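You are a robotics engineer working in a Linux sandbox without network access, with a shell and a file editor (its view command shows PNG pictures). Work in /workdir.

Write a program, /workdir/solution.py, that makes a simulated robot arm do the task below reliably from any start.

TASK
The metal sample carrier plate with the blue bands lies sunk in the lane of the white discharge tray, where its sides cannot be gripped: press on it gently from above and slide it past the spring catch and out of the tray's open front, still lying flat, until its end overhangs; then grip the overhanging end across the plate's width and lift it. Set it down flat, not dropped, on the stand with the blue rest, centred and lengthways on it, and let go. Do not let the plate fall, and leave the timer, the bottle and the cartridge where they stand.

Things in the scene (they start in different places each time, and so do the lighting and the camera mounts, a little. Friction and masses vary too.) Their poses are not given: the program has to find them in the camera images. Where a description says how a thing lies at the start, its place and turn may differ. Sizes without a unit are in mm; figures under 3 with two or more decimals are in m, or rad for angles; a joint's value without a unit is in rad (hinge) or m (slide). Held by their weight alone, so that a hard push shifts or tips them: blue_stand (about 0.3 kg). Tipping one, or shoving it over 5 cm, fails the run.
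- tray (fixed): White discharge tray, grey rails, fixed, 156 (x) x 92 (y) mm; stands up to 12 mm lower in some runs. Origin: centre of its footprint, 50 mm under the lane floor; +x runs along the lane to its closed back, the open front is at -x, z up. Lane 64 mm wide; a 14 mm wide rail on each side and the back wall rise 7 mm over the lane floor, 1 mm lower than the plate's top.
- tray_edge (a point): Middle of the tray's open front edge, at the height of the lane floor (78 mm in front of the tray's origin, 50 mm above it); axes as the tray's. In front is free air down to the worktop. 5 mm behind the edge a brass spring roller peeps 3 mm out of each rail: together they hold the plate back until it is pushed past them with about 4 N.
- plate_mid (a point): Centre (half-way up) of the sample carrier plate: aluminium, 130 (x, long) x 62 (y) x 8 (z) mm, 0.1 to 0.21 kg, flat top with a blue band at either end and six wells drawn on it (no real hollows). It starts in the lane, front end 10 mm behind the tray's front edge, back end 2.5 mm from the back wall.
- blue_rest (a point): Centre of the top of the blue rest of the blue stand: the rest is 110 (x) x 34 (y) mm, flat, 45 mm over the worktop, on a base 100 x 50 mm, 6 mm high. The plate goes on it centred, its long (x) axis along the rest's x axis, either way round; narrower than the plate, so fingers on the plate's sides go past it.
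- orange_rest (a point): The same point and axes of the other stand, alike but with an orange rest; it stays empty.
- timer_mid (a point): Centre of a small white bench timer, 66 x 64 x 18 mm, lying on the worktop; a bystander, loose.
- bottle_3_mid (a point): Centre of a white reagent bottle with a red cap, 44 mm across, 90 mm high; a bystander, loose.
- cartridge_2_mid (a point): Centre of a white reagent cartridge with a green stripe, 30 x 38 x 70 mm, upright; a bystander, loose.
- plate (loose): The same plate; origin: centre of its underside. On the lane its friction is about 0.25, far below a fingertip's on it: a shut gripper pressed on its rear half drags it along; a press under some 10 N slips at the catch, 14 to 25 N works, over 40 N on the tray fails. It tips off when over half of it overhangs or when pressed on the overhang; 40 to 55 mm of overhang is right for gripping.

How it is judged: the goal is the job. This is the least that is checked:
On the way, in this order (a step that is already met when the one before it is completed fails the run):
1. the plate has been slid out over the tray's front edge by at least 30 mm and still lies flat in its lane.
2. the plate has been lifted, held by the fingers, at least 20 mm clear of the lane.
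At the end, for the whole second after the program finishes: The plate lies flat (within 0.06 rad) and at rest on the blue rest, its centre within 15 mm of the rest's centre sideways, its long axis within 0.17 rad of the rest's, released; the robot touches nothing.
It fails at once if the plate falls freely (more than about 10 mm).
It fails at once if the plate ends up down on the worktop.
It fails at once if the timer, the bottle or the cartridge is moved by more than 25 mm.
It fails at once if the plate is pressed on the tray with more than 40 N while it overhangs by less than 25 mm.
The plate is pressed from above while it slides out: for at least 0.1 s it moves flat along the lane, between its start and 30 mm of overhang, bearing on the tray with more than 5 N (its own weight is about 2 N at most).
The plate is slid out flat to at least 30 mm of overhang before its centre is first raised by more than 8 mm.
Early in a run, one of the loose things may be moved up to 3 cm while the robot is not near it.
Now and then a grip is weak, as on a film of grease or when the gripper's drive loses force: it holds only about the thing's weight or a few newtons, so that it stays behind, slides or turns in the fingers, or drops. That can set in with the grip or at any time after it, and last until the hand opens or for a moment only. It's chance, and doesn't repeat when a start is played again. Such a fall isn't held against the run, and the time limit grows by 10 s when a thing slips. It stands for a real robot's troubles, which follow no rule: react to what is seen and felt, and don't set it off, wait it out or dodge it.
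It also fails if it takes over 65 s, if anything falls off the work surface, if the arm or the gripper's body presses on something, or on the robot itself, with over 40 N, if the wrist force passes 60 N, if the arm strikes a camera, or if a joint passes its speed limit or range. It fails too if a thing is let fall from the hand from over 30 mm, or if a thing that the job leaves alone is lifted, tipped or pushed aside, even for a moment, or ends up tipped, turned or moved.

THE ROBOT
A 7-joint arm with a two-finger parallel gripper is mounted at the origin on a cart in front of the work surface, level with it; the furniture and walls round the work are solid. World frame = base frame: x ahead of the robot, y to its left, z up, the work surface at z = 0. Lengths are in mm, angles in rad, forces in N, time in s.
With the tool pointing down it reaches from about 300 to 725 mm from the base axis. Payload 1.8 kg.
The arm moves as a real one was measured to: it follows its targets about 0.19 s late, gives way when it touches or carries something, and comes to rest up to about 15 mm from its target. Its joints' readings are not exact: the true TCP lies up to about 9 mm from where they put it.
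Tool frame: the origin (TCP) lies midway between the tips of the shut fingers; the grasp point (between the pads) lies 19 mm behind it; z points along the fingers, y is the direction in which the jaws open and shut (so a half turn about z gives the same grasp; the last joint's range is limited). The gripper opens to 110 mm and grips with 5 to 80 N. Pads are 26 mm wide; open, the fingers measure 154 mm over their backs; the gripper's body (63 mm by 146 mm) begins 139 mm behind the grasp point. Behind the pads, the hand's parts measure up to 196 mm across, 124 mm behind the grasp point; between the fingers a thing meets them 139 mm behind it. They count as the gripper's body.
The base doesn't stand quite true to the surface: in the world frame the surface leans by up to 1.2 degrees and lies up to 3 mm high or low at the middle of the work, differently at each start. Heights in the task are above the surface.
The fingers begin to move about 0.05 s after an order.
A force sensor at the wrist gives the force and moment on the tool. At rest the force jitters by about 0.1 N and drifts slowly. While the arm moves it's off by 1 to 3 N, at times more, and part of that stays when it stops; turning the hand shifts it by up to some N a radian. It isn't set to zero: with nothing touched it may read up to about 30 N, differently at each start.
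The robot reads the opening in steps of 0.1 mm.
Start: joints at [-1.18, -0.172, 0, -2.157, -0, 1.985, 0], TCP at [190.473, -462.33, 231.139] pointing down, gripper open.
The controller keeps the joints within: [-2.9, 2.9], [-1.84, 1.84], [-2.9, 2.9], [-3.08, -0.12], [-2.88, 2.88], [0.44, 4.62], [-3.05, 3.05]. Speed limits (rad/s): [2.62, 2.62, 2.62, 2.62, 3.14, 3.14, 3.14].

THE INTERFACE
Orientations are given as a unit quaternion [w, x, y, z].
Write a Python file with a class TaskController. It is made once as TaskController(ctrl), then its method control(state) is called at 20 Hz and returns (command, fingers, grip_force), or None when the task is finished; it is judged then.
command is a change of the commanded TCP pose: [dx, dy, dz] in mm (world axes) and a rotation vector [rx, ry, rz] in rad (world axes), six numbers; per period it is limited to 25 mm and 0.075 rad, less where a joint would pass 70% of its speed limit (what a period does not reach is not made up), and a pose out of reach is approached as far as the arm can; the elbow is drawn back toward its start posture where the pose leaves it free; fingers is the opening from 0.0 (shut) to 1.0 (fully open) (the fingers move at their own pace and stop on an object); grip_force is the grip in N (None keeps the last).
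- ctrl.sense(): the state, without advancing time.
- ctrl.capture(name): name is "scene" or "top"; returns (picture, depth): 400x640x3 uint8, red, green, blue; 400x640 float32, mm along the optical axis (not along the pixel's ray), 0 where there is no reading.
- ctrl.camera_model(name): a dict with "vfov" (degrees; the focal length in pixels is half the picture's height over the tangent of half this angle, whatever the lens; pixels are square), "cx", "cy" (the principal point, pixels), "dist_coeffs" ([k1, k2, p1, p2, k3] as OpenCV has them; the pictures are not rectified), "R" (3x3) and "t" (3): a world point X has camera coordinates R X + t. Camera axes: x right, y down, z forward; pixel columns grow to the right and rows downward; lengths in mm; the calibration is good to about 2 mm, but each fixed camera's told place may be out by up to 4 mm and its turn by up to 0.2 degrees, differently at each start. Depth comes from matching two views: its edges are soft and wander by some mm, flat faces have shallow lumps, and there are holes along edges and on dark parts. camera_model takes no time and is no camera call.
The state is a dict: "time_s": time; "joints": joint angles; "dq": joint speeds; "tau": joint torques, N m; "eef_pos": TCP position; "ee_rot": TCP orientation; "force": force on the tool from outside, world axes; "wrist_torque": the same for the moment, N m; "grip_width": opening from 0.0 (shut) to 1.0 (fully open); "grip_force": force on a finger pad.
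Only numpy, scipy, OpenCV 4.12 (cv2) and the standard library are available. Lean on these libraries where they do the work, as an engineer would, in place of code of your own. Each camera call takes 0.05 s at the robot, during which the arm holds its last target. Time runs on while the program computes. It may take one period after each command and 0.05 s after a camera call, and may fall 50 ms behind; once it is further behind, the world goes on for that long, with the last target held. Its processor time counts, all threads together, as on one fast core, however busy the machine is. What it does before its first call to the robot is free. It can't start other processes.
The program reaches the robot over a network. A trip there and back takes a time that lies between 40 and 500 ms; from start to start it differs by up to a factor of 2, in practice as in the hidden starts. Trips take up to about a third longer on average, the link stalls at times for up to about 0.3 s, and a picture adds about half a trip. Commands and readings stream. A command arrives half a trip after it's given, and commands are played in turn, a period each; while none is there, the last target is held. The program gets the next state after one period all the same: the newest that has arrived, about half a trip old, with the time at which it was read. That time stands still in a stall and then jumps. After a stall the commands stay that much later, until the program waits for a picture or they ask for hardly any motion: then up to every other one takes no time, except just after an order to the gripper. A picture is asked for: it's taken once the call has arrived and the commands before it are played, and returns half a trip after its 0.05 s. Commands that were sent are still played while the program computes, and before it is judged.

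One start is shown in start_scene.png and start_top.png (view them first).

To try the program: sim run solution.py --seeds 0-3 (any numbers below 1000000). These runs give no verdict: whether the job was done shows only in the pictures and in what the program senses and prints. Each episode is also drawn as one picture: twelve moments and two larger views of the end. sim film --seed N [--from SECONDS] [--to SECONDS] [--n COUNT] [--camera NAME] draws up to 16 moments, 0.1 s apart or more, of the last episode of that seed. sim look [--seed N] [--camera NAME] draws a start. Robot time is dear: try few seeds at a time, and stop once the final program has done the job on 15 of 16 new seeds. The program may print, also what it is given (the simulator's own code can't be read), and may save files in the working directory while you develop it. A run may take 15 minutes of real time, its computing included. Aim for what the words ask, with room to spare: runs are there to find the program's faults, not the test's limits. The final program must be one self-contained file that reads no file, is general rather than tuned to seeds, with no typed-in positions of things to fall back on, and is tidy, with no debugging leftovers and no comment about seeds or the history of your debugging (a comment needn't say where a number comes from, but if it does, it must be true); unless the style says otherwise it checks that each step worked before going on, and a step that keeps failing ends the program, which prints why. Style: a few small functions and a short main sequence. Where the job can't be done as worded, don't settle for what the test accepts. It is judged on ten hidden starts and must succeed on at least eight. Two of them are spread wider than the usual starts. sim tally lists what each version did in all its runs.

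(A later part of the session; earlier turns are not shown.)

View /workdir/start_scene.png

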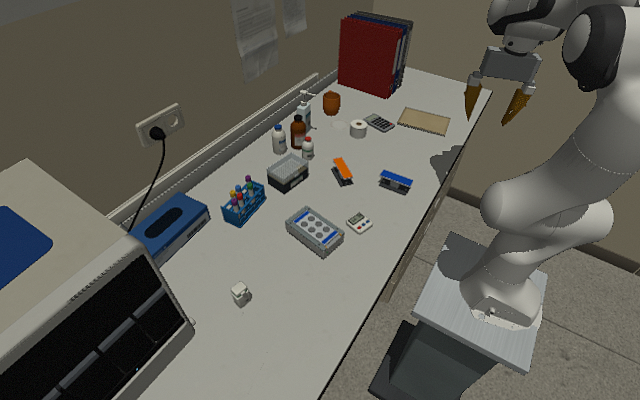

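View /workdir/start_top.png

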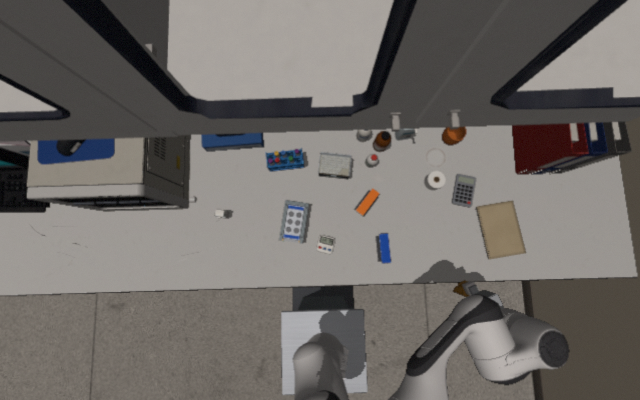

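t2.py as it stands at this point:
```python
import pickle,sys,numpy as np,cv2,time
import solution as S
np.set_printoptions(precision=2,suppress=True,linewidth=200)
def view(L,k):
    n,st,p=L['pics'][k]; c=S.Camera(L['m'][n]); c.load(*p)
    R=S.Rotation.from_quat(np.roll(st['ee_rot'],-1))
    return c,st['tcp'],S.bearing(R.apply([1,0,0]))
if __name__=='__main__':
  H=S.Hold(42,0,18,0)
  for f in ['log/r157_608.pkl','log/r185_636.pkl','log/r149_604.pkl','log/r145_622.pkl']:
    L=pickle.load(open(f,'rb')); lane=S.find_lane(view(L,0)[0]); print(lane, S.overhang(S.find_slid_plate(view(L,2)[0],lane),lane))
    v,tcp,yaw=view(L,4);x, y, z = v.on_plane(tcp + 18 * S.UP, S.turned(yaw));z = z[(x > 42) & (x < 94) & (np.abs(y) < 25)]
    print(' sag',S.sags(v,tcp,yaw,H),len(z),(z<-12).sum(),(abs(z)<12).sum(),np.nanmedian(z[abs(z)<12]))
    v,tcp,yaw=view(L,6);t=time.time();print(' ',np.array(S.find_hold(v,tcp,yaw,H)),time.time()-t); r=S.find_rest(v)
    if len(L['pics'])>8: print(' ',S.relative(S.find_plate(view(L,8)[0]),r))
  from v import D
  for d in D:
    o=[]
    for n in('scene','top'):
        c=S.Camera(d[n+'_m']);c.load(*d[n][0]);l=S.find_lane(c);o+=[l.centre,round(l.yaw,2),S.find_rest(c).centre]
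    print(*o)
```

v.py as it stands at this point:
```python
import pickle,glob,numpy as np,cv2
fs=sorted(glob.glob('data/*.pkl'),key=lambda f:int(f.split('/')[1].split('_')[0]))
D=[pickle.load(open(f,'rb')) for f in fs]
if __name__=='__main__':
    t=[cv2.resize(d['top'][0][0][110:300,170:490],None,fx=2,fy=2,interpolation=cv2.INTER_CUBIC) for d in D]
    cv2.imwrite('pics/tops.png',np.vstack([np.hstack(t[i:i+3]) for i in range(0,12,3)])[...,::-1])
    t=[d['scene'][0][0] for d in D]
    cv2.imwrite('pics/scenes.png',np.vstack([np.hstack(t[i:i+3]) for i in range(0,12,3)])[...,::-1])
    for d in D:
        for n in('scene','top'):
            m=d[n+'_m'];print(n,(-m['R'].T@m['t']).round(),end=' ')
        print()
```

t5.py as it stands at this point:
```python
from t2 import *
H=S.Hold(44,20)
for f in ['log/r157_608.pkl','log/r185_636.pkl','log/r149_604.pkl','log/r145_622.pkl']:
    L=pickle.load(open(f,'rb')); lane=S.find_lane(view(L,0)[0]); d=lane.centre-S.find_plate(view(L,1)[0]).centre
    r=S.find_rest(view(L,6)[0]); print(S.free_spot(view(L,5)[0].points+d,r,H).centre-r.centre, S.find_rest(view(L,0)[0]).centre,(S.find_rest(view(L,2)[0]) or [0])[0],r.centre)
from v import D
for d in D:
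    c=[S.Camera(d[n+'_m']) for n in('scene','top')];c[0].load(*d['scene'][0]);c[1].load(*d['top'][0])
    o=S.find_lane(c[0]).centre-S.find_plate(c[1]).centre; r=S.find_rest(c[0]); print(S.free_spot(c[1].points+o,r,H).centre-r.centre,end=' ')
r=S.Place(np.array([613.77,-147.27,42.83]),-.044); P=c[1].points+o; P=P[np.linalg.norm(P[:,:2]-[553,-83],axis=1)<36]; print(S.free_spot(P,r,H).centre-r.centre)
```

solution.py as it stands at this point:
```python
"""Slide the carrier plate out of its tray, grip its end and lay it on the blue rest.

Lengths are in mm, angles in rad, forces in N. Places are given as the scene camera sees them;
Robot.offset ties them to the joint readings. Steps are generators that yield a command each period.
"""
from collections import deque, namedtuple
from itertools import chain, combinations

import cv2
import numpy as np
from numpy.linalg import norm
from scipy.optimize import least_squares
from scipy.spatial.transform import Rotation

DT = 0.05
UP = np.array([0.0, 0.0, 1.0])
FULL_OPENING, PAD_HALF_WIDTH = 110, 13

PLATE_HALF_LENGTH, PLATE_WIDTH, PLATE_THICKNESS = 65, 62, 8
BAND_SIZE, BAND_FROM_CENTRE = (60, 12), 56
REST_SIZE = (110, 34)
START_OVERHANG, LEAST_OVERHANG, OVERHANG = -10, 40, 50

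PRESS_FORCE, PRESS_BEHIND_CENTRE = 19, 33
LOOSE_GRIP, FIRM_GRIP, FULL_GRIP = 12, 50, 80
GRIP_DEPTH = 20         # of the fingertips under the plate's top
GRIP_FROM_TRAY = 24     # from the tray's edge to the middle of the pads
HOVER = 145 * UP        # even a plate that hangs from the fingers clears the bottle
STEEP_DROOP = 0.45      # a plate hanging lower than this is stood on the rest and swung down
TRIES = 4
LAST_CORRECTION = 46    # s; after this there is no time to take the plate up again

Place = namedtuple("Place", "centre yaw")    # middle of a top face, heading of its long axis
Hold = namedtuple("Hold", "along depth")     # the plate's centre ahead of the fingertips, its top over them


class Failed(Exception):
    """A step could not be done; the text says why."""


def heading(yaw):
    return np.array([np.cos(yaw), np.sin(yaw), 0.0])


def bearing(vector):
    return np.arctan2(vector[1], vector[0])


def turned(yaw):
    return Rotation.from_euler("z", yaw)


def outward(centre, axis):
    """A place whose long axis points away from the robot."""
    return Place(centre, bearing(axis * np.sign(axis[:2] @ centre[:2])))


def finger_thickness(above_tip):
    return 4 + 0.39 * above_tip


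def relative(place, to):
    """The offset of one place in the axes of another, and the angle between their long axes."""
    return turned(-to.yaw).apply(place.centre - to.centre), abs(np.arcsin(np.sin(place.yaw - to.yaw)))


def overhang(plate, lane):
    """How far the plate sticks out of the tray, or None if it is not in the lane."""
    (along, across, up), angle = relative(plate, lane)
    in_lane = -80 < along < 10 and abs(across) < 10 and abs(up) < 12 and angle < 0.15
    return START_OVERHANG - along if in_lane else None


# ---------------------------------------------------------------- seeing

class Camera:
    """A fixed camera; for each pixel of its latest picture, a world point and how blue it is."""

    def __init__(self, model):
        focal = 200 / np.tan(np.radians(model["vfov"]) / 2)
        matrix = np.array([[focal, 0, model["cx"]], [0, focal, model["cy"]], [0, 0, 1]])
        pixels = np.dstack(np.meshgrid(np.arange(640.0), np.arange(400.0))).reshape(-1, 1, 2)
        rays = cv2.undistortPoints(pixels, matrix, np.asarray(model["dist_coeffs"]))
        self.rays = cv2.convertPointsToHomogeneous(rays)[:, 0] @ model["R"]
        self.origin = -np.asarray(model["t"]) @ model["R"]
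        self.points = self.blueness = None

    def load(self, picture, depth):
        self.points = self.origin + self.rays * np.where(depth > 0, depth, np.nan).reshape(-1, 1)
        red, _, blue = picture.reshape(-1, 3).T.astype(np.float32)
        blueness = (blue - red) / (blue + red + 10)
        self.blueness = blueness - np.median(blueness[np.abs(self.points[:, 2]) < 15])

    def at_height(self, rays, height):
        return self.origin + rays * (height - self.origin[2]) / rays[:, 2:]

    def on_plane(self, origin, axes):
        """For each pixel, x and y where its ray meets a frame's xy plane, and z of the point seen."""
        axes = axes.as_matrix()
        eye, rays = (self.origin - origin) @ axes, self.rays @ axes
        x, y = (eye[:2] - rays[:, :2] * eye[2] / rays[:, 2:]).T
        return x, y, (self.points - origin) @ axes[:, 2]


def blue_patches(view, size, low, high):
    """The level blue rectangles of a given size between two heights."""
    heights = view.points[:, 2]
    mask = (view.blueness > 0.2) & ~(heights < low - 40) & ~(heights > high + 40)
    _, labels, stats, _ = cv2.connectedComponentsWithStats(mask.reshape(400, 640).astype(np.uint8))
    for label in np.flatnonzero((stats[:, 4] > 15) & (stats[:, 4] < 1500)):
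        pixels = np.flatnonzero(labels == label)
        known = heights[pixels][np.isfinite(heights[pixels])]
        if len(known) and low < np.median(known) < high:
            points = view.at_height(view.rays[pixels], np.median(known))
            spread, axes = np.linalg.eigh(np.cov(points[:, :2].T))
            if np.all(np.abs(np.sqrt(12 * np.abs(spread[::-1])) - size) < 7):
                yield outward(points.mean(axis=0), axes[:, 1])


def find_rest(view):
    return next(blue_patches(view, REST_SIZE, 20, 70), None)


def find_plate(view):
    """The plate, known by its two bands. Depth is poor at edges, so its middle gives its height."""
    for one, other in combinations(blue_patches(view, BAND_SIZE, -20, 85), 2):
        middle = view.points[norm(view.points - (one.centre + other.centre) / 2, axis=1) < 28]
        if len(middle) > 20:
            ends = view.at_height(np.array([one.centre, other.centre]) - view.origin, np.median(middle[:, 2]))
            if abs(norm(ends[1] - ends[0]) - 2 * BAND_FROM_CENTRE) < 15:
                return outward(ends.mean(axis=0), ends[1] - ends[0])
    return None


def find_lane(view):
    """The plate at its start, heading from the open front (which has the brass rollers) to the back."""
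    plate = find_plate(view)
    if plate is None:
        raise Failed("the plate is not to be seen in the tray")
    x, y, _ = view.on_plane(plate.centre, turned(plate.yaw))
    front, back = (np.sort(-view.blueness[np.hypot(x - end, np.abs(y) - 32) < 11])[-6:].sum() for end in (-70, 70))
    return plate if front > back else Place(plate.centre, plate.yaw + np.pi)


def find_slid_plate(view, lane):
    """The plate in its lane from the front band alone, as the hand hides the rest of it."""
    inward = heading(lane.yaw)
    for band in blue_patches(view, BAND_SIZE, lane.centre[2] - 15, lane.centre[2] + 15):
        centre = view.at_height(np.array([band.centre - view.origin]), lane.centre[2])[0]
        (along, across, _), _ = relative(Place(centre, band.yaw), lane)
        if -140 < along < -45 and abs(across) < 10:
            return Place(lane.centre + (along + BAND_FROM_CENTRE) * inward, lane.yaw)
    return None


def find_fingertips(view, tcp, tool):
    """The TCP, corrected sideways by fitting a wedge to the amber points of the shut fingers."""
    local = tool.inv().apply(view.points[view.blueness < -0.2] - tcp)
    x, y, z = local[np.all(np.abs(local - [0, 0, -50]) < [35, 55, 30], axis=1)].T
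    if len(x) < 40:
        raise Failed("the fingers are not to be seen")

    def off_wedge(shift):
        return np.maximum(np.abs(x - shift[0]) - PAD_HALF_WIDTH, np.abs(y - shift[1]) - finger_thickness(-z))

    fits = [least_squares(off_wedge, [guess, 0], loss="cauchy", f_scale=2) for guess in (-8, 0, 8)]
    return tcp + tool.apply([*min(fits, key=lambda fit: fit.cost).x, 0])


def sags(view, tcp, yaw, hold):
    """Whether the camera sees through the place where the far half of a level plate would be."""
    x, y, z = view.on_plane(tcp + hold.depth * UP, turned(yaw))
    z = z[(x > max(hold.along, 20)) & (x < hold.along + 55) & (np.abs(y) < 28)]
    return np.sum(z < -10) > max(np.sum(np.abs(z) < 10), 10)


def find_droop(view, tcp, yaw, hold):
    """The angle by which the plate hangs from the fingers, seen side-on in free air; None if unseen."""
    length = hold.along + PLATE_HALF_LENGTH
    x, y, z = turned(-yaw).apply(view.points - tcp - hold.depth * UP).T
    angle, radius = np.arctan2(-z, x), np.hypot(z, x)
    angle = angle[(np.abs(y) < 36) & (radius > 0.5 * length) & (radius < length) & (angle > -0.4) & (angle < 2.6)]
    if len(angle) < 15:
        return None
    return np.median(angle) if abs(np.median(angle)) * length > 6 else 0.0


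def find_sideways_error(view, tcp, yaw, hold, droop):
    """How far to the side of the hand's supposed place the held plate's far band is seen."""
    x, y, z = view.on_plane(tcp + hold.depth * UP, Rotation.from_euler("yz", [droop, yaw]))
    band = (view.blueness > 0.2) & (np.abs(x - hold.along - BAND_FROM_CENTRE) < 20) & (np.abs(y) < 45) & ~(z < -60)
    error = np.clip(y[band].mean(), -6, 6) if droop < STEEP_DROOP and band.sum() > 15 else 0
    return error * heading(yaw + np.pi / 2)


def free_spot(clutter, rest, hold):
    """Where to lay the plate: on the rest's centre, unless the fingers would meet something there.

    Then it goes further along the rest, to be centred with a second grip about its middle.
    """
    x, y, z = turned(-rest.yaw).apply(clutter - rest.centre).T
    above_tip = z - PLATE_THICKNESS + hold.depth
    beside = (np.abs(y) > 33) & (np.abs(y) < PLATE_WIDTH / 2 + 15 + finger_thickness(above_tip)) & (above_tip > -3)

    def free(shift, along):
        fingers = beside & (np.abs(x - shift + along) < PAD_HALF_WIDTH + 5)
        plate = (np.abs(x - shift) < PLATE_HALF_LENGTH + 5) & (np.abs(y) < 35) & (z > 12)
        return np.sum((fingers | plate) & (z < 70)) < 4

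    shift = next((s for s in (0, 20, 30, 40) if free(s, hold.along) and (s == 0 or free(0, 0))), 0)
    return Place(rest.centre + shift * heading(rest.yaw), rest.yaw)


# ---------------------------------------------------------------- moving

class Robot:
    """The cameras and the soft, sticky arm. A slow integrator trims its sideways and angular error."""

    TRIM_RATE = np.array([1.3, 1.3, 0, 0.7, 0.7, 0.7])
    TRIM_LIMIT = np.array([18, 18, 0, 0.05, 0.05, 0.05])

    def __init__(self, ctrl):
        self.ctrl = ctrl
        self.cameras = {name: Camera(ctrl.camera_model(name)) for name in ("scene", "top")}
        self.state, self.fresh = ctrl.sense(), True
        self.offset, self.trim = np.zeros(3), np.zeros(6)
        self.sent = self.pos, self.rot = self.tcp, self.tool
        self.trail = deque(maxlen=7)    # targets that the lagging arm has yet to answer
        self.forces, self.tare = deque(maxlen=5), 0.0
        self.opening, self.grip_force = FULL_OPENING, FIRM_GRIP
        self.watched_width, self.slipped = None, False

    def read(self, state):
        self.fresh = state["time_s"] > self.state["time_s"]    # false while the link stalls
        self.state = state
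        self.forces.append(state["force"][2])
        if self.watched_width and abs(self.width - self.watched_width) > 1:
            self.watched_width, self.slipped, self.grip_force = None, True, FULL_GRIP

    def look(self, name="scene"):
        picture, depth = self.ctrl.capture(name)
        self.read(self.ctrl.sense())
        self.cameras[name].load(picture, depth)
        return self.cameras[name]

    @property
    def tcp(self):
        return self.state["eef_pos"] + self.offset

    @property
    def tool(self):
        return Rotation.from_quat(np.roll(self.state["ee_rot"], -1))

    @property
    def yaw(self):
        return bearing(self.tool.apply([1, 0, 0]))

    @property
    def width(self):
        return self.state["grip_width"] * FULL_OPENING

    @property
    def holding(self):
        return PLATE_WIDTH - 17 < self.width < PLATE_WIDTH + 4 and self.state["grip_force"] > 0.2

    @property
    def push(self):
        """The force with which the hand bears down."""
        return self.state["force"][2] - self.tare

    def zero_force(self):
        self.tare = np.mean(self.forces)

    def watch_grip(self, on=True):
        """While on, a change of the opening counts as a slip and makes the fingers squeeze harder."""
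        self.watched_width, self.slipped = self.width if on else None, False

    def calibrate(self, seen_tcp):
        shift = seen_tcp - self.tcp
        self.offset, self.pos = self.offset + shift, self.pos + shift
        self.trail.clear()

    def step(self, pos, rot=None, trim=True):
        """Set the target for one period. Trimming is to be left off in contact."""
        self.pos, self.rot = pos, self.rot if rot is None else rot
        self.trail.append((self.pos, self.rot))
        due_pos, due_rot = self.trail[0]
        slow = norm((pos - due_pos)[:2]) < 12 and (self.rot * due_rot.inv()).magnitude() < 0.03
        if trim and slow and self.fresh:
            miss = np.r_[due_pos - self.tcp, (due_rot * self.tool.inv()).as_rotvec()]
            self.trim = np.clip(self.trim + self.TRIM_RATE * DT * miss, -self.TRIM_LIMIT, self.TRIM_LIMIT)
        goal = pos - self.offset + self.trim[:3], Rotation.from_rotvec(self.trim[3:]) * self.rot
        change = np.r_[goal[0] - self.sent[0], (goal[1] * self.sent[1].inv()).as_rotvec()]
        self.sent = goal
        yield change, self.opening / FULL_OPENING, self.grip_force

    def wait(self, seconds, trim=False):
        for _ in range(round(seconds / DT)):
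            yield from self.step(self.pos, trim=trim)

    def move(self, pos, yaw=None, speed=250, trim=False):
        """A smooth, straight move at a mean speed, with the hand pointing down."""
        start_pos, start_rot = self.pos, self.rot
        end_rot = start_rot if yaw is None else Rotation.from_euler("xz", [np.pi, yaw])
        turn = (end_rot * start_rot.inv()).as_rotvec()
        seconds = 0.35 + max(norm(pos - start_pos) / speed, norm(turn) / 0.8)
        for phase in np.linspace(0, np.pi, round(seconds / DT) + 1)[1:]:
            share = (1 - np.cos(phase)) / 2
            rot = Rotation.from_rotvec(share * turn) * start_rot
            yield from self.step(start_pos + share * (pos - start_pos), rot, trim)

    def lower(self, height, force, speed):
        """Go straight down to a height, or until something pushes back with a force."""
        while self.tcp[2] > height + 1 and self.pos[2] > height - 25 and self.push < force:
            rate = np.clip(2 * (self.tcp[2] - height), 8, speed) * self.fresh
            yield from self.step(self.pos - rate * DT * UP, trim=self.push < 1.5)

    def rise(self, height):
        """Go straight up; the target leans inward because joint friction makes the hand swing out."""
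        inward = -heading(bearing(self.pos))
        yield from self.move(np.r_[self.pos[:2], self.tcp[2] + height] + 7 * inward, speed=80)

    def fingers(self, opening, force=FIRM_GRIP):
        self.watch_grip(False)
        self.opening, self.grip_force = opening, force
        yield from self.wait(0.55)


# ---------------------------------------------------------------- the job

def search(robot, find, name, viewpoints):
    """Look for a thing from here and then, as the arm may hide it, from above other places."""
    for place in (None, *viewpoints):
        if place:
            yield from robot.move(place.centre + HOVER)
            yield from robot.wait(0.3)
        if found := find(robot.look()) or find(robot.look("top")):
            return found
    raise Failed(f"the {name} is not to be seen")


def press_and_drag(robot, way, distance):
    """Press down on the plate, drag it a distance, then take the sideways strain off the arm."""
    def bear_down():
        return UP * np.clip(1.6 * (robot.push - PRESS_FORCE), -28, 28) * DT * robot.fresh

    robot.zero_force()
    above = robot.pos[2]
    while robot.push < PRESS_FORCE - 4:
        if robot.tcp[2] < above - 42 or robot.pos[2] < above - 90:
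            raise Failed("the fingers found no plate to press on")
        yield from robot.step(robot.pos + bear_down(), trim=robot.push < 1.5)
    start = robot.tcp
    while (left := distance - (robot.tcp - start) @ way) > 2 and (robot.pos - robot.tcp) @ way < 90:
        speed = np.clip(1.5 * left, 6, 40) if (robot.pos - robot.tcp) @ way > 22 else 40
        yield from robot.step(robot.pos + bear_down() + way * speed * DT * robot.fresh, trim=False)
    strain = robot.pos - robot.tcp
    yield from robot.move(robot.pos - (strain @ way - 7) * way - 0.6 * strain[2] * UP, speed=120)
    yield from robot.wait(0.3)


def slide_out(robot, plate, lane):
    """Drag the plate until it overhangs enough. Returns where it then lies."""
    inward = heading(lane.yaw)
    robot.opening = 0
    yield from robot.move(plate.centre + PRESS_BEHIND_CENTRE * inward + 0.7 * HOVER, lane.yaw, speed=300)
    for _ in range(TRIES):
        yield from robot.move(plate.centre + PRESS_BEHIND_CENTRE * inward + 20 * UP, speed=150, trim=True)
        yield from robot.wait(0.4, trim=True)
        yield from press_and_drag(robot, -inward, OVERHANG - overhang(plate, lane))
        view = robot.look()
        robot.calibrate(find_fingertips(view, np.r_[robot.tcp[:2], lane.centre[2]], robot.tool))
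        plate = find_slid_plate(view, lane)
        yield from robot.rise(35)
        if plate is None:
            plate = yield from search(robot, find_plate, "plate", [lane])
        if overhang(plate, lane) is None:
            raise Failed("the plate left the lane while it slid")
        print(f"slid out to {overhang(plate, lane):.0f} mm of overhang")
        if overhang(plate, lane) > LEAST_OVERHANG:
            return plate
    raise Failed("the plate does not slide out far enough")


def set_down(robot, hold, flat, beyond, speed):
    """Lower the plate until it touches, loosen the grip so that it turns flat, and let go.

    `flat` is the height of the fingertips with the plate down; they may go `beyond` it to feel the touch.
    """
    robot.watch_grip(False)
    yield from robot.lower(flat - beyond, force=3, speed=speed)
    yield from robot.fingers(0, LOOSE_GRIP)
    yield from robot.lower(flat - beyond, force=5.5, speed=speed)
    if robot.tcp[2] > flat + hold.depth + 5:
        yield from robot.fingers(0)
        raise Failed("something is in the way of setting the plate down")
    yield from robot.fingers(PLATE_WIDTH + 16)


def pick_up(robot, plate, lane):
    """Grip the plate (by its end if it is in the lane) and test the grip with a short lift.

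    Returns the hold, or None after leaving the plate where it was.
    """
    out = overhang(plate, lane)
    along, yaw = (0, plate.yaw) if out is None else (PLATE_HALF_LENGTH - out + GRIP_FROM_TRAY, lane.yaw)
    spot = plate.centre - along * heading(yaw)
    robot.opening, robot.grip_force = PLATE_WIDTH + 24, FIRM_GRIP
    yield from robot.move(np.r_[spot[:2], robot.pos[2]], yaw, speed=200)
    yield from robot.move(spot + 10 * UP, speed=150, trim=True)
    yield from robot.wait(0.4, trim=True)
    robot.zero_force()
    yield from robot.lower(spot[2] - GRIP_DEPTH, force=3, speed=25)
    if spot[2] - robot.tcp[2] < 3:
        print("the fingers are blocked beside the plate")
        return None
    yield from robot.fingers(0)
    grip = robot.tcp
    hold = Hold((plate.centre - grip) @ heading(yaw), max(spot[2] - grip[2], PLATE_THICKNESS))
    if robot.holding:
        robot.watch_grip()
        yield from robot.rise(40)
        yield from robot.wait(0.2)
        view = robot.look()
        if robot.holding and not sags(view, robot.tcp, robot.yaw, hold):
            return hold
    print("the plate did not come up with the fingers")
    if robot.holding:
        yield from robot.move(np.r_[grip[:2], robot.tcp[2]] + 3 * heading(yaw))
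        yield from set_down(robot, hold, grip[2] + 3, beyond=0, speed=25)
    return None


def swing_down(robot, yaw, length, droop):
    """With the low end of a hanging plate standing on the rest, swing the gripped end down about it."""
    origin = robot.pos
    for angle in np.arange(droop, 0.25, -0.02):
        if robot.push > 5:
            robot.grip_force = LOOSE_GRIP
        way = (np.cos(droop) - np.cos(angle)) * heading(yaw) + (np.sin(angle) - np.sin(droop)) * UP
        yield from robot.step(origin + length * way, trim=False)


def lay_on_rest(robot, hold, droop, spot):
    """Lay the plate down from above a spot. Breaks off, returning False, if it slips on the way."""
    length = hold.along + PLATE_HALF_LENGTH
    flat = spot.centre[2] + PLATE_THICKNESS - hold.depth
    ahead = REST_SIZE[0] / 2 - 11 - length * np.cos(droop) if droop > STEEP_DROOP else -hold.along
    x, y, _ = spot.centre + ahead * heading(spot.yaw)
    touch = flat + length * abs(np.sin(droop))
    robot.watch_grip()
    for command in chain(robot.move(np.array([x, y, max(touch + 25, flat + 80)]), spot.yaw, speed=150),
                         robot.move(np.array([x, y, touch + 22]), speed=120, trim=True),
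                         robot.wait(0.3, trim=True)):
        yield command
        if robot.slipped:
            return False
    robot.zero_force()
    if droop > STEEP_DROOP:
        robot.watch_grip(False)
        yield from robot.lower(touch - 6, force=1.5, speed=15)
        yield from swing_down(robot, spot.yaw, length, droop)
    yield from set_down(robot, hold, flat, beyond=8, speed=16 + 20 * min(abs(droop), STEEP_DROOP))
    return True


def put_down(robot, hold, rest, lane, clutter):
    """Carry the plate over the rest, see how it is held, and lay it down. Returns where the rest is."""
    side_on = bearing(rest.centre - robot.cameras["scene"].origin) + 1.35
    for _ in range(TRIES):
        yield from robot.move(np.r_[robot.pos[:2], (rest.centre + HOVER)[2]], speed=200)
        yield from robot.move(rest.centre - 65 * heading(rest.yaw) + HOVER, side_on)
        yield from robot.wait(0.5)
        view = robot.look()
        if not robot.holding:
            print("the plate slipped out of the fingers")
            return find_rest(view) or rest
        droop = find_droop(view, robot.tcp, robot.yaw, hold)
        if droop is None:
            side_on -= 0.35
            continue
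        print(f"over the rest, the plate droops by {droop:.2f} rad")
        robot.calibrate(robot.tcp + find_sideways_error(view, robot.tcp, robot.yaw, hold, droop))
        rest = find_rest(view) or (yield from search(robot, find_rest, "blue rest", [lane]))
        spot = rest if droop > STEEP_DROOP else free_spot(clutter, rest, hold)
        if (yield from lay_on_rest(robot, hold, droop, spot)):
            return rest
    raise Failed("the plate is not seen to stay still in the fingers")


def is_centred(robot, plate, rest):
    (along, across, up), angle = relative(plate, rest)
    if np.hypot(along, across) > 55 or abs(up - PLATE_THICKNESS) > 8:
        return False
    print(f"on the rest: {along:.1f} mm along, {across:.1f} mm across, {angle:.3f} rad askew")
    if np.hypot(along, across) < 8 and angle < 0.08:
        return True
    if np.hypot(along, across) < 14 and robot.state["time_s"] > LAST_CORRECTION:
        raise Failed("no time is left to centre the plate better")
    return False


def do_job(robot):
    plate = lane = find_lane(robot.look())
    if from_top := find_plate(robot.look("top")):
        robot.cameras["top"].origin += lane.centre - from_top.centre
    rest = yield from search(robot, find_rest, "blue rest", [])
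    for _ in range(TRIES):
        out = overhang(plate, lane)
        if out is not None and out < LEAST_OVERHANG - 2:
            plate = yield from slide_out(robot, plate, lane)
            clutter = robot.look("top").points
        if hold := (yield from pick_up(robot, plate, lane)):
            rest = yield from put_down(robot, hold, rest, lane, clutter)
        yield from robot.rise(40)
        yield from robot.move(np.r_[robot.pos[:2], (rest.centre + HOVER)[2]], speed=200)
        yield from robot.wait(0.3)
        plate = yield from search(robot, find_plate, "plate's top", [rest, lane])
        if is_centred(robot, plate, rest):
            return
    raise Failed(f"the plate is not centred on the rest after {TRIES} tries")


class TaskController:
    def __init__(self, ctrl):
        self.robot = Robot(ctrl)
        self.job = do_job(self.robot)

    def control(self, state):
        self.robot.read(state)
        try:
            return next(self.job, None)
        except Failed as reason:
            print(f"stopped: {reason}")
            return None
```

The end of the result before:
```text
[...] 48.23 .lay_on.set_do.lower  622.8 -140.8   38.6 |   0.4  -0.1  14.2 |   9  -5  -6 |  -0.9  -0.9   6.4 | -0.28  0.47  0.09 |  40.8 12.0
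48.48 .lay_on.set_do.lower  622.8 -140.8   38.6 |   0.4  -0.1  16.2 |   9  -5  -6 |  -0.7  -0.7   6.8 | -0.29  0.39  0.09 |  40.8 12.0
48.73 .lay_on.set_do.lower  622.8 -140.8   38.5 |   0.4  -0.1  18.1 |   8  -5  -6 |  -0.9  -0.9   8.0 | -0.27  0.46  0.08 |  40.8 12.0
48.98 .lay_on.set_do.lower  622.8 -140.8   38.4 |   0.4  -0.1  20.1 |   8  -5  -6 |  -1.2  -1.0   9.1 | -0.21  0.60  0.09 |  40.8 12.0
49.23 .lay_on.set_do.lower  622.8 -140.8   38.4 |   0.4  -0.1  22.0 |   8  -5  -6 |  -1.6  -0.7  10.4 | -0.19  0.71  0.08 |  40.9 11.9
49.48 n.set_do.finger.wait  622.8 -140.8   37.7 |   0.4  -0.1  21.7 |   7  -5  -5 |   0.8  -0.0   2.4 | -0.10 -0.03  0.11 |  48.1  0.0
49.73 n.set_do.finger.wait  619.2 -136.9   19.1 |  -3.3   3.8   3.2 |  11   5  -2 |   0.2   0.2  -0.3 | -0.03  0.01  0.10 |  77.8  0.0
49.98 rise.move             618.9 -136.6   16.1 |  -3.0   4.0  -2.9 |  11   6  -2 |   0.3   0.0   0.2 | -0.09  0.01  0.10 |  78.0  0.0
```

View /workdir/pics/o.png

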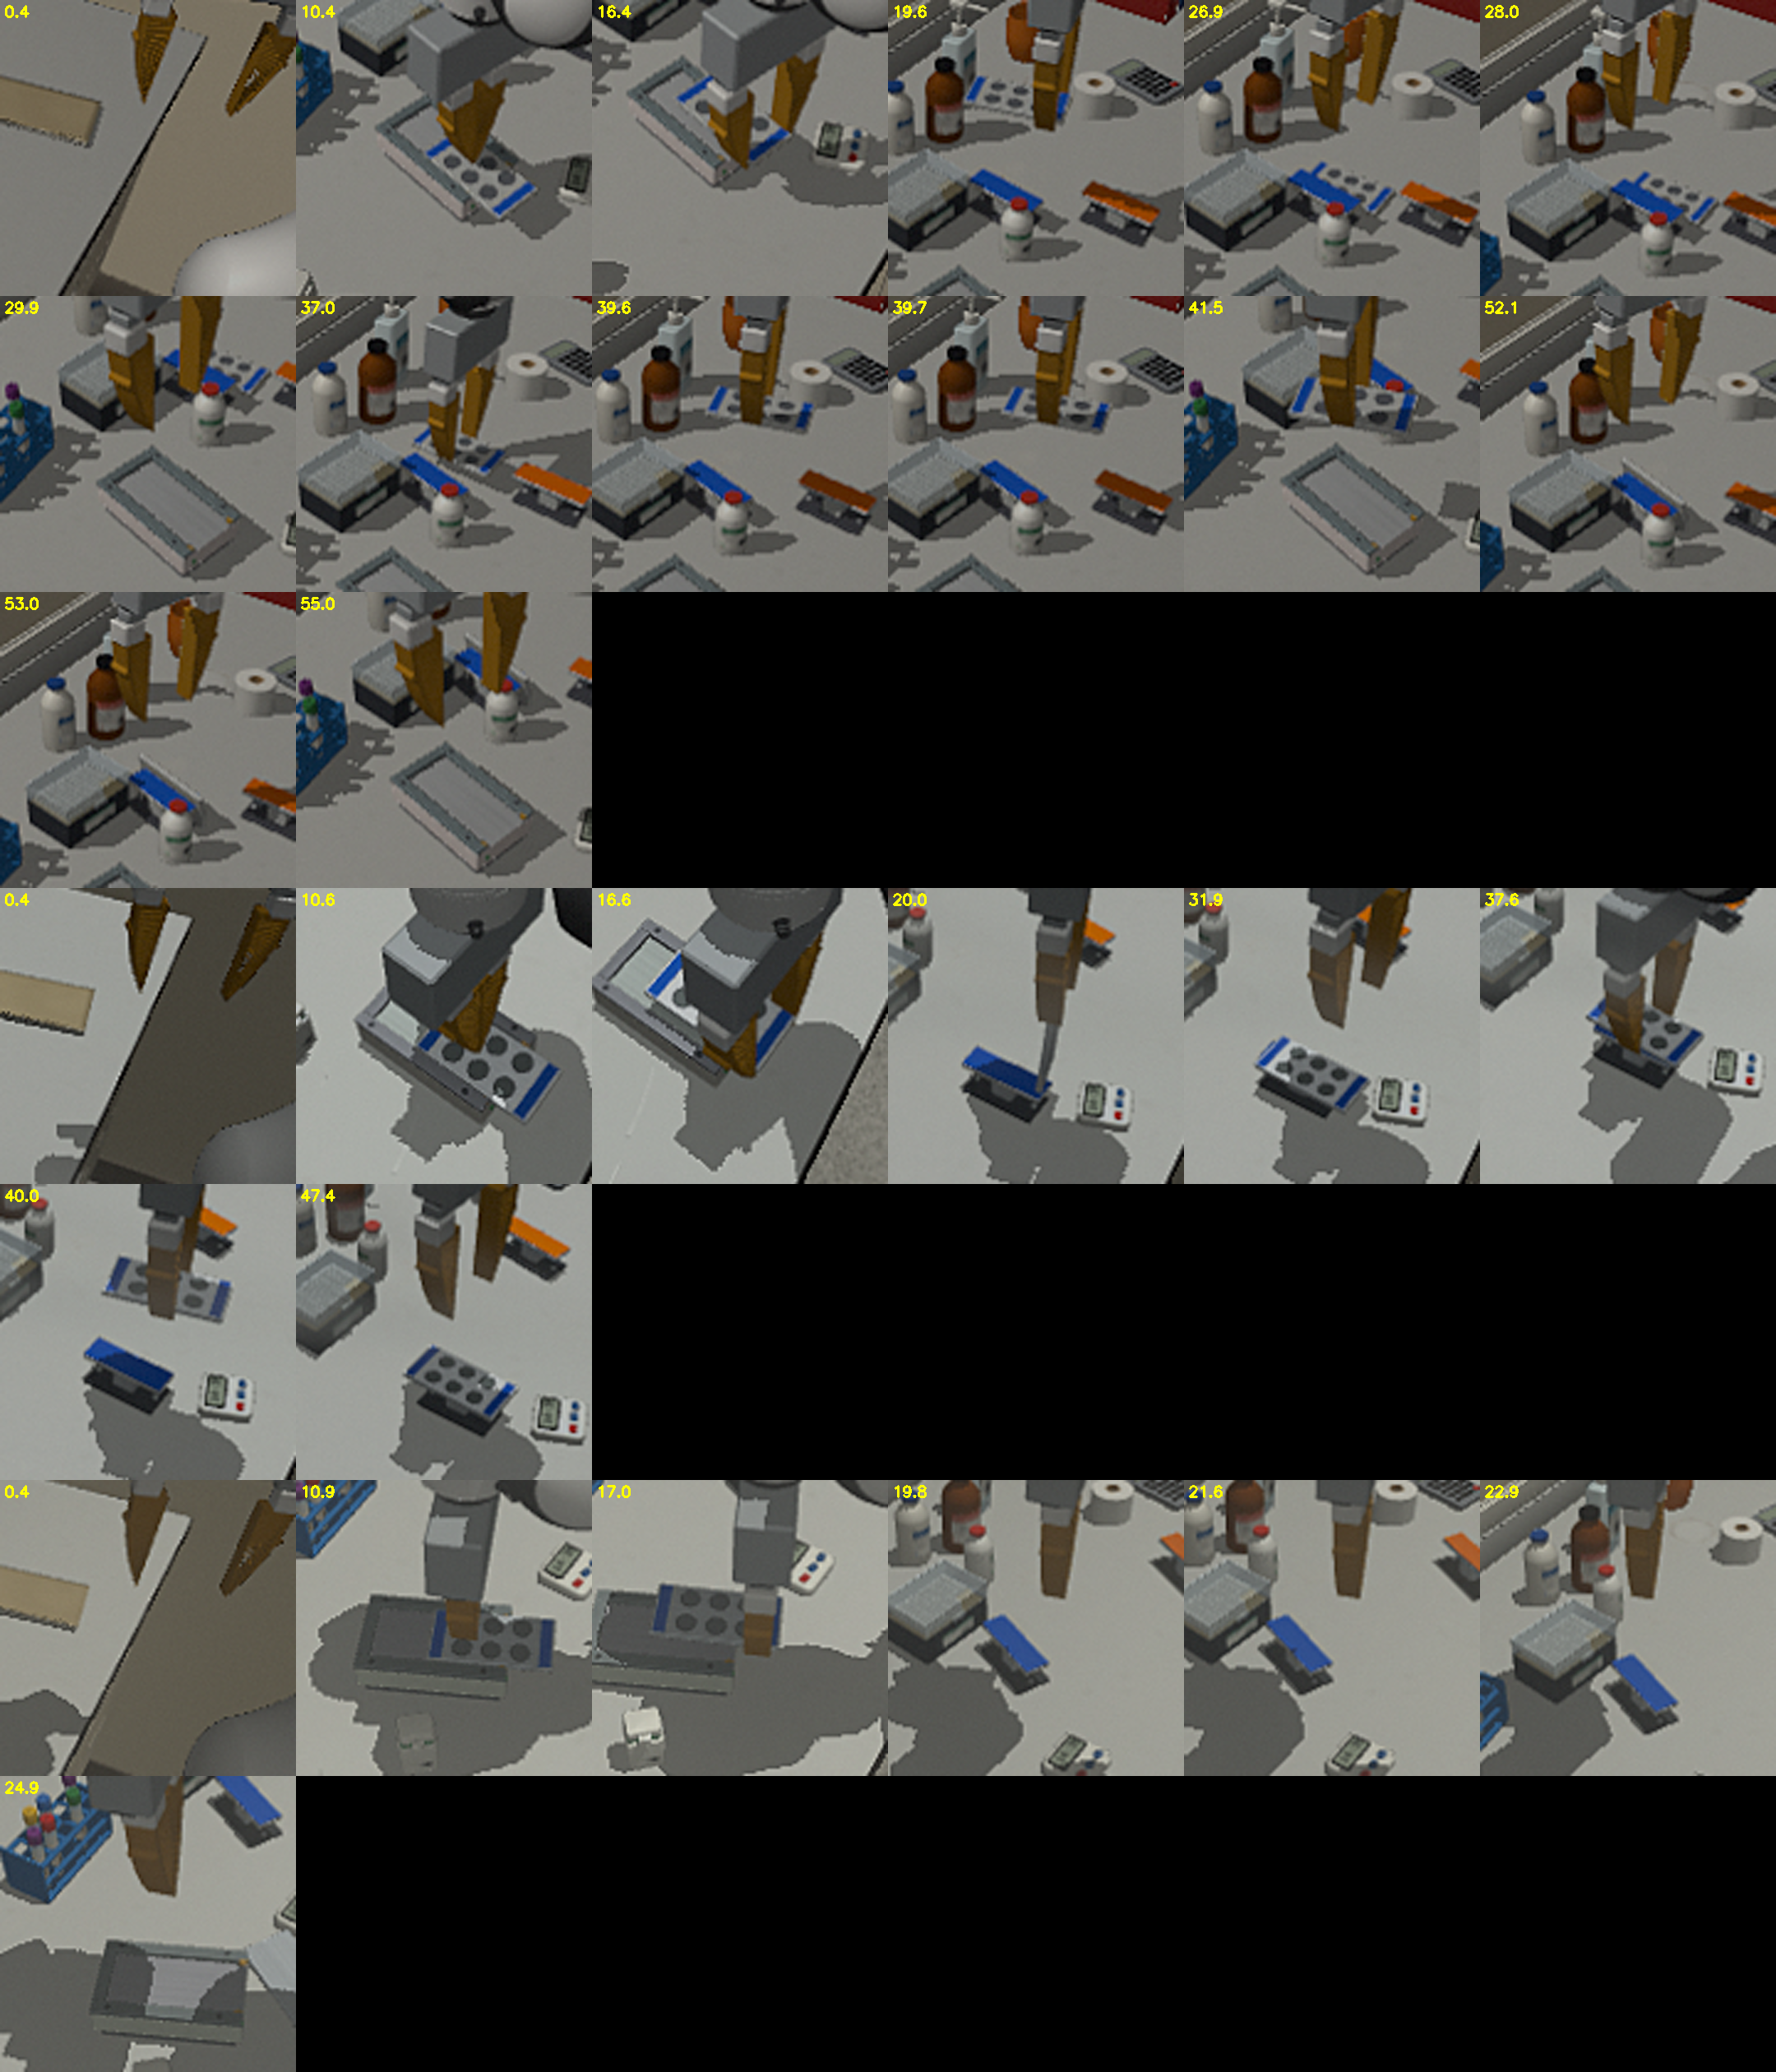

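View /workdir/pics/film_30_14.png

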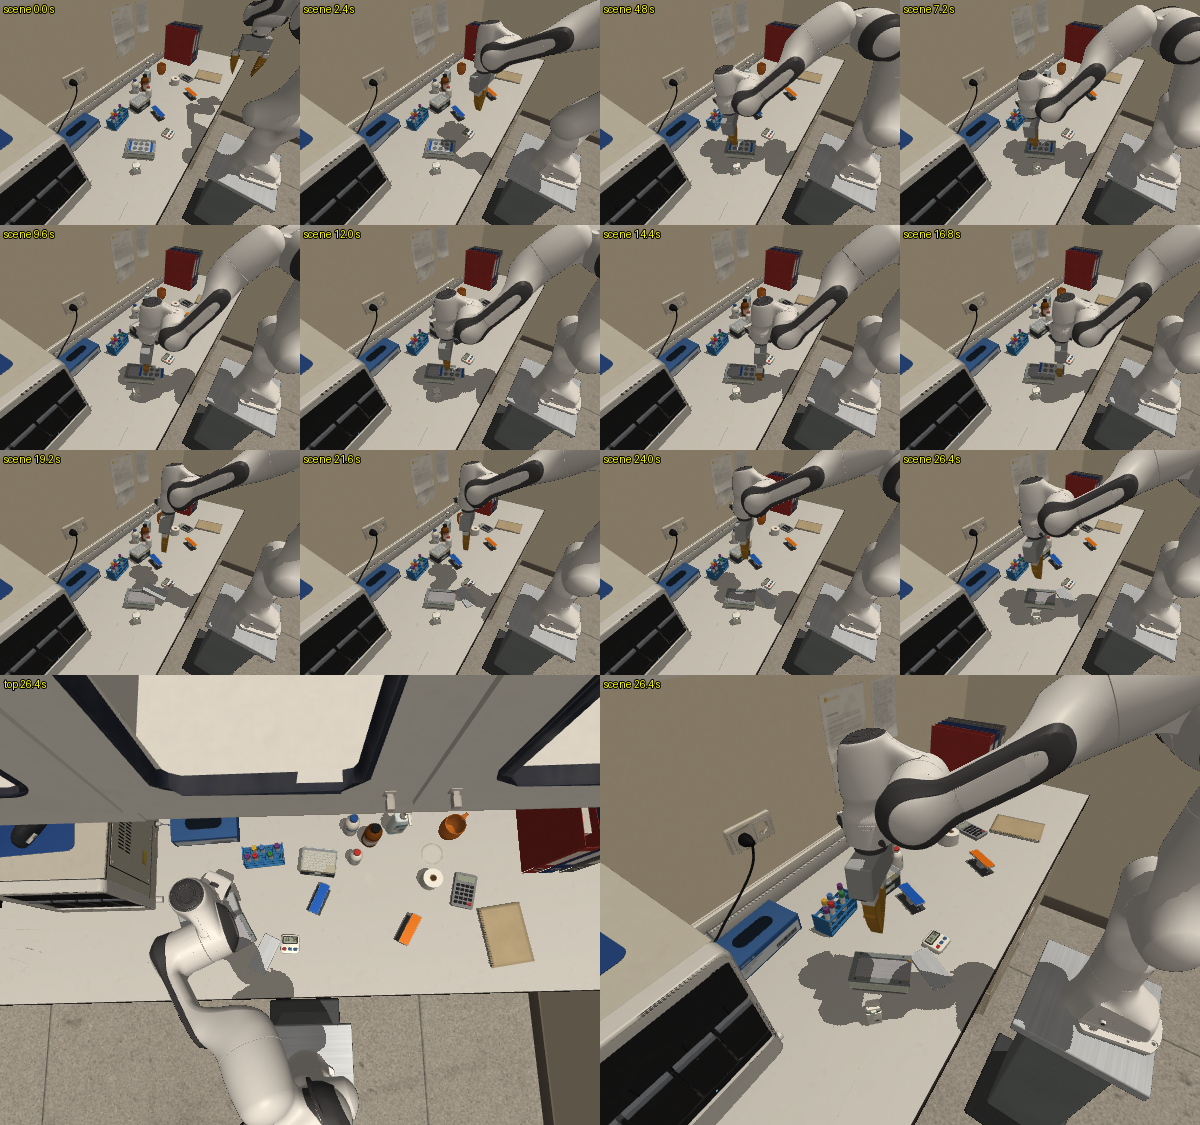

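```bash
cd /workdir; cat > t6.py <<'E'
from t2 import *
L=pickle.load(open(sys.argv[1],'rb'))
lane=S.find_lane(view(L,0)[0]); d=lane.centre-S.find_plate(view(L,1)[0]).centre
print([(k,p[0],round(p[1]['time_s'],1)) for k,p in enumerate(L['pics'])],d)
kh=int(sys.argv[2]); r=S.find_rest(view(L,kh)[0]); print(r)
T=[]
for k,o in((1,d),(4,d),(kh,0)):
    v=view(L,k)[0]; Q=S.turned(-r.yaw).apply(v.points+o-r.centre); im=np.zeros((720,720,3),np.uint8)
    Q=Q[(abs(Q[:,0])<120)&(abs(Q[:,1])<120)&(Q[:,2]<90)]
    for q in Q[np.argsort(Q[:,2])]:
        c=cv2.applyColorMap(np.uint8([[np.clip((q[2]+45)*2.6,0,255)]]),cv2.COLORMAP_TURBO)[0,0]
        cv2.circle(im,(int(360-3*q[1]),int(360-3*q[0])),5,tuple(map(int,c)),-1)
    cv2.rectangle(im,(360-93,360-195),(360+93,360+195),(255,255,255),1); T.append(im)
cv2.imwrite('pics/o.png',np.hstack(T))
E
python3 t6.py log/r138_646.pkl 6
```

View /workdir/pics/o.png

```text
[(0, 'scene', 0.1), (1, 'top', 0.3), (2, 'scene', 0.4), (3, 'scene', 10.4), (4, 'top', 11.4), (5, 'scene', 16.4), (6, 'scene', 19.6), (7, 'scene', 26.9), (8, 'top', 27.0), (9, 'scene', 28.0), (10, 'top', 28.1), (11, 'scene', 29.9), (12, 'top', 30.0), (13, 'scene', 37.0), (14, 'scene', 39.6), (15, 'scene', 39.7), (16, 'top', 39.8), (17, 'scene', 41.5), (18, 'top', 41.7), (19, 'scene', 52.1), (20, 'top', 52.3), (21, 'scene', 53.0), (22, 'top', 53.2), (23, 'scene', 55.0), (24, 'top', 55.1)] [2.86 0.21 0.41]
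Place(centre=array([ 613.78, -146.19,   44.07]), yaw=np.float64(-0.04436196990901001))
```

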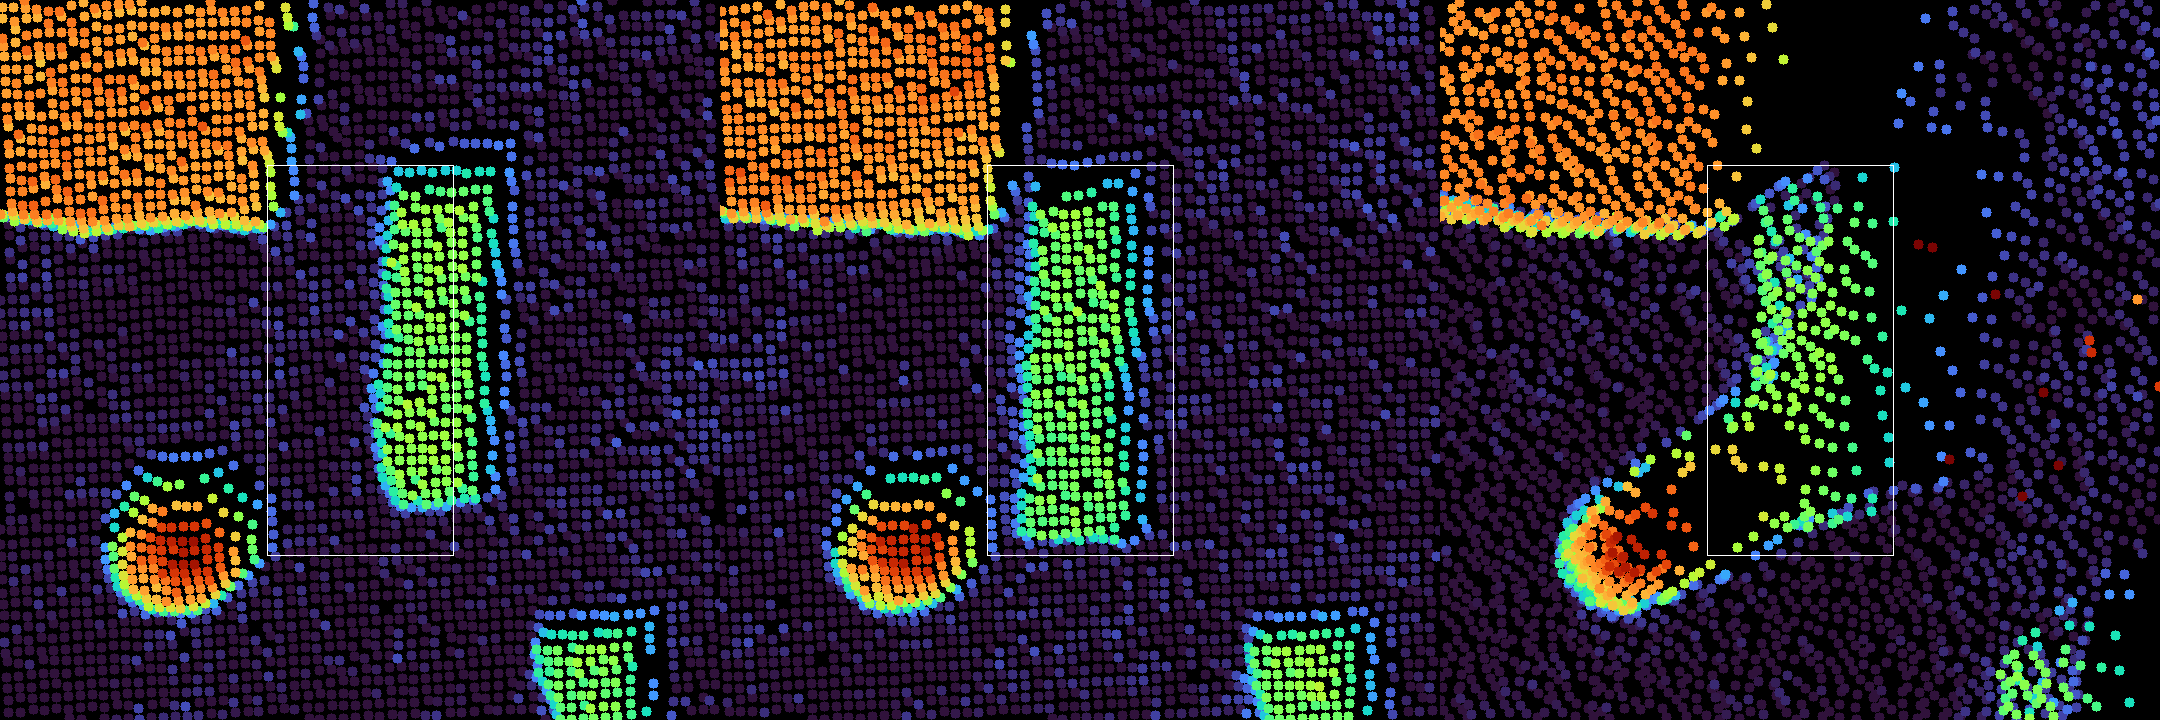

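```bash
cd /workdir; python3 - <<'E'
s=open('solution.py').read()
def R(a,b):
    global s
    assert s.count(a)==1,(s.count(a),a)
    s=s.replace(a,b)
a=s.index("def free_spot"); b=s.index("# ---------------------------------------------------------------- moving")
s=s[:a]+'''def free_spot(clutter, rest, grip_along):
    """The place nearest the rest's centre where neither plate nor fingers meet a neighbour.

    A plate held by its end may go far along the rest, to be centred with a second grip on its middle.
    """
    local = turned(-rest.yaw).apply(clutter - rest.centre)
    x, y, z = local[np.all(np.abs(local) < [120, 100, 70], axis=1)].T
    above_tip = z - PLATE_THICKNESS + GRIP_DEPTH

    def cost(shift):
        ahead, aside = x - shift[0], np.abs(y - shift[1])
        hit = (np.abs(ahead) < PLATE_HALF_LENGTH + 4) & (aside < PLATE_WIDTH / 2 + 5) & (z > 12)
        beside = (np.abs(y) > 27) & (above_tip > 0) & (aside < RELEASE_OPENING / 2 + 4 + finger_thickness(above_tip))
        for along in (grip_along, 0) if shift[0] > 10 else (grip_along,):
            hit |= beside & (np.abs(ahead + along) < PAD_HALF_WIDTH + 4)
        return max(hit.sum(), 2) + np.hypot(*shift) / 10

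    lengthways = (0, -7, 7, 20, 30) if grip_along > 20 else (0, -7, 7)
    shifts = [s for s in product(lengthways, (0, -4, 4, -8, 8)) if s[0] > 10 or np.hypot(*s) < 9]
    return Place(rest.centre + turned(rest.yaw).apply([*min(shifts, key=cost), 0]), rest.yaw)


'''+s[b:]
R("import chain, combinations","import chain, combinations, product")
R("free_spot(clutter, rest, hold)\n","free_spot(clutter, rest, hold.along)\n")
R("GRIP_DEPTH = 20 ","APPROACH_OPENING, RELEASE_OPENING = 86, 78\nGRIP_DEPTH = 20 ")
R("PLATE_WIDTH + 24","APPROACH_OPENING")
R("robot.fingers(PLATE_WIDTH + 16)","robot.fingers(RELEASE_OPENING, LOOSE_GRIP)")
R("START_OVERHANG, LEAST_OVERHANG, OVERHANG = -10, 40, 50","START_OVERHANG, LEAST_OVERHANG, AIMED_OVERHANG = -10, 40, 52")
R("-inward, OVERHANG -","-inward, AIMED_OVERHANG -")
R('''def is_centred(robot, plate, rest):
''','''def is_centred(robot, plate, rest, clutter):
    """Whether the plate lies on the rest, as well centred as the neighbours allow."""
''')
R('''    if np.hypot(along, across) < 8 and angle < 0.08:
        return True
    if np.hypot(along, across) < 14 and''','''    off_centre = np.hypot(along, across)
    off_spot = norm((plate.centre - free_spot(clutter, rest, 0).centre)[:2])
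    if angle < 0.08 and (off_centre < 8 or (off_spot < 6 and off_centre < 13)):
        return True
    if off_centre < 13 and''')
R("is_centred(robot, plate, rest):\n            return","is_centred(robot, plate, rest, clutter):\n            return")
open('solution.py','w').write(s)
E
cat > t5.py <<'E'
from t2 import *
L=pickle.load(open('log/r138_646.pkl','rb'))
lane=S.find_lane(view(L,0)[0]); d=lane.centre-S.find_plate(view(L,1)[0]).centre; r=S.find_rest(view(L,6)[0]);P=view(L,4)[0].points+d
for g in (44,0):
    t=time.time();print(S.relative(S.free_spot(P,r,g),r)[0],time.time()-t)
from v import D
for d in D:
    c=[S.Camera(d[n+'_m']) for n in('scene','top')];c[0].load(*d['scene'][0]);c[1].load(*d['top'][0])
    o=S.find_lane(c[0]).centre-S.find_plate(c[1]).centre; r=S.find_rest(c[0]); print(S.relative(S.free_spot(c[1].points+o,r,44),r)[0][:2],end=' ')
E
python3 t5.py; cat solution.py devtail.py > dev.py; for s in 11 104 114 123 132 136; do sim run dev.py --seeds $s | grep -v -e drawn -e '^1 run'; done; sim tally | tail -2
```

```text
[20. -8.  0.] 0.012270212173461914
[-0. -8.  0.] 0.007500171661376953
[0. 0.] [0. 0.] [0. 0.] [0. 0.] [0. 0.] [0. 0.] [0. 0.] [0. 0.] [0. 0.] [0. 0.] [0. 0.] [0. 0.] seed 11: ran (31.82 s, 0.05 s of it while the program computed)
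  peaks (forces smoothed over 0.04 s; joint_speed as a share of its limit): {'wrist_N': 19.03, 'joint_speed': 0.35}
  printed:
    slid out to 48 mm of overhang
    over the rest, the plate droops by 0.16 rad
    stopped: the plate's top is not to be seen
    log/r138_646.pkl offset [-7.28  0.12 -2.81]
seed 104: ran (29.8 s)
  peaks (forces smoothed over 0.04 s; joint_speed as a share of its limit): {'wrist_N': 19.77, 'joint_speed': 0.29}
  printed:
    slid out to 48 mm of overhang
    over the rest, the plate droops by 0.00 rad
    on the rest: 5.7 mm along, -0.7 mm across, 0.047 rad askew
    log/r162_634.pkl offset [-5.47  6.13 -3.85]
seed 114: ran (61.61 s, 0.08 s of it while the program computed)
  peaks (forces smoothed over 0.04 s; joint_speed as a share of its limit): {'wrist_N': 19.7, 'joint_speed': 0.33}
  printed:
    slid out to 49 mm of overhang
    over the rest, the plate droops by 0.00 rad
    on the rest: 8.2 mm along, 0.9 mm across, 0.021 rad askew
    over the rest, the plate droops by 0.00 rad
    on the rest: -7.0 mm along, 5.0 mm across, 0.012 rad askew
    over the rest, the plate droops by 0.00 rad
    on the rest: 3.0 mm along, 3.4 mm across, 0.018 rad askew
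    log/r142_635.pkl offset [-6.11  7.3  -2.85]
seed 123: ran (27.57 s)
  peaks (forces smoothed over 0.04 s; joint_speed as a share of its limit): {'wrist_N': 19.24, 'joint_speed': 0.34}
  printed:
    slid out to 49 mm of overhang
    over the rest, the plate droops by 0.00 rad
    on the rest: 1.4 mm along, -1.5 mm across, 0.017 rad askew
    log/r148_631.pkl offset [-8.51  6.84 -2.73]
seed 132: ran (28.12 s, 0.11 s of it while the program computed)
  peaks (forces smoothed over 0.04 s; joint_speed as a share of its limit): {'wrist_N': 20.01, 'joint_speed': 0.24}
  printed:
    slid out to 49 mm of overhang
    over the rest, the plate droops by 0.00 rad
    on the rest: 2.7 mm along, -3.2 mm across, 0.011 rad askew
    log/r146_648.pkl offset [-11.18   4.08  -0.44]
seed 136: ran (28.32 s, 0.05 s of it while the program computed)
  peaks (forces smoothed over 0.04 s; joint_speed as a share of its limit): {'wrist_N': 18.81, 'joint_speed': 0.27}
  printed:
    slid out to 49 mm of overhang
    over the rest, the plate droops by 0.00 rad
    on the rest: 5.5 mm along, 0.1 mm across, 0.029 rad askew
    log/r154_619.pkl offset [-2.44  7.34 -2.01]
version 12, dev.py: 6 runs, on seeds 11,104,114,123,132,136; peak wrist force 20 N, highest fall 0 mm, largest shift of a thing to be left alone 0 mm
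The program as it stands hasn't run.
```

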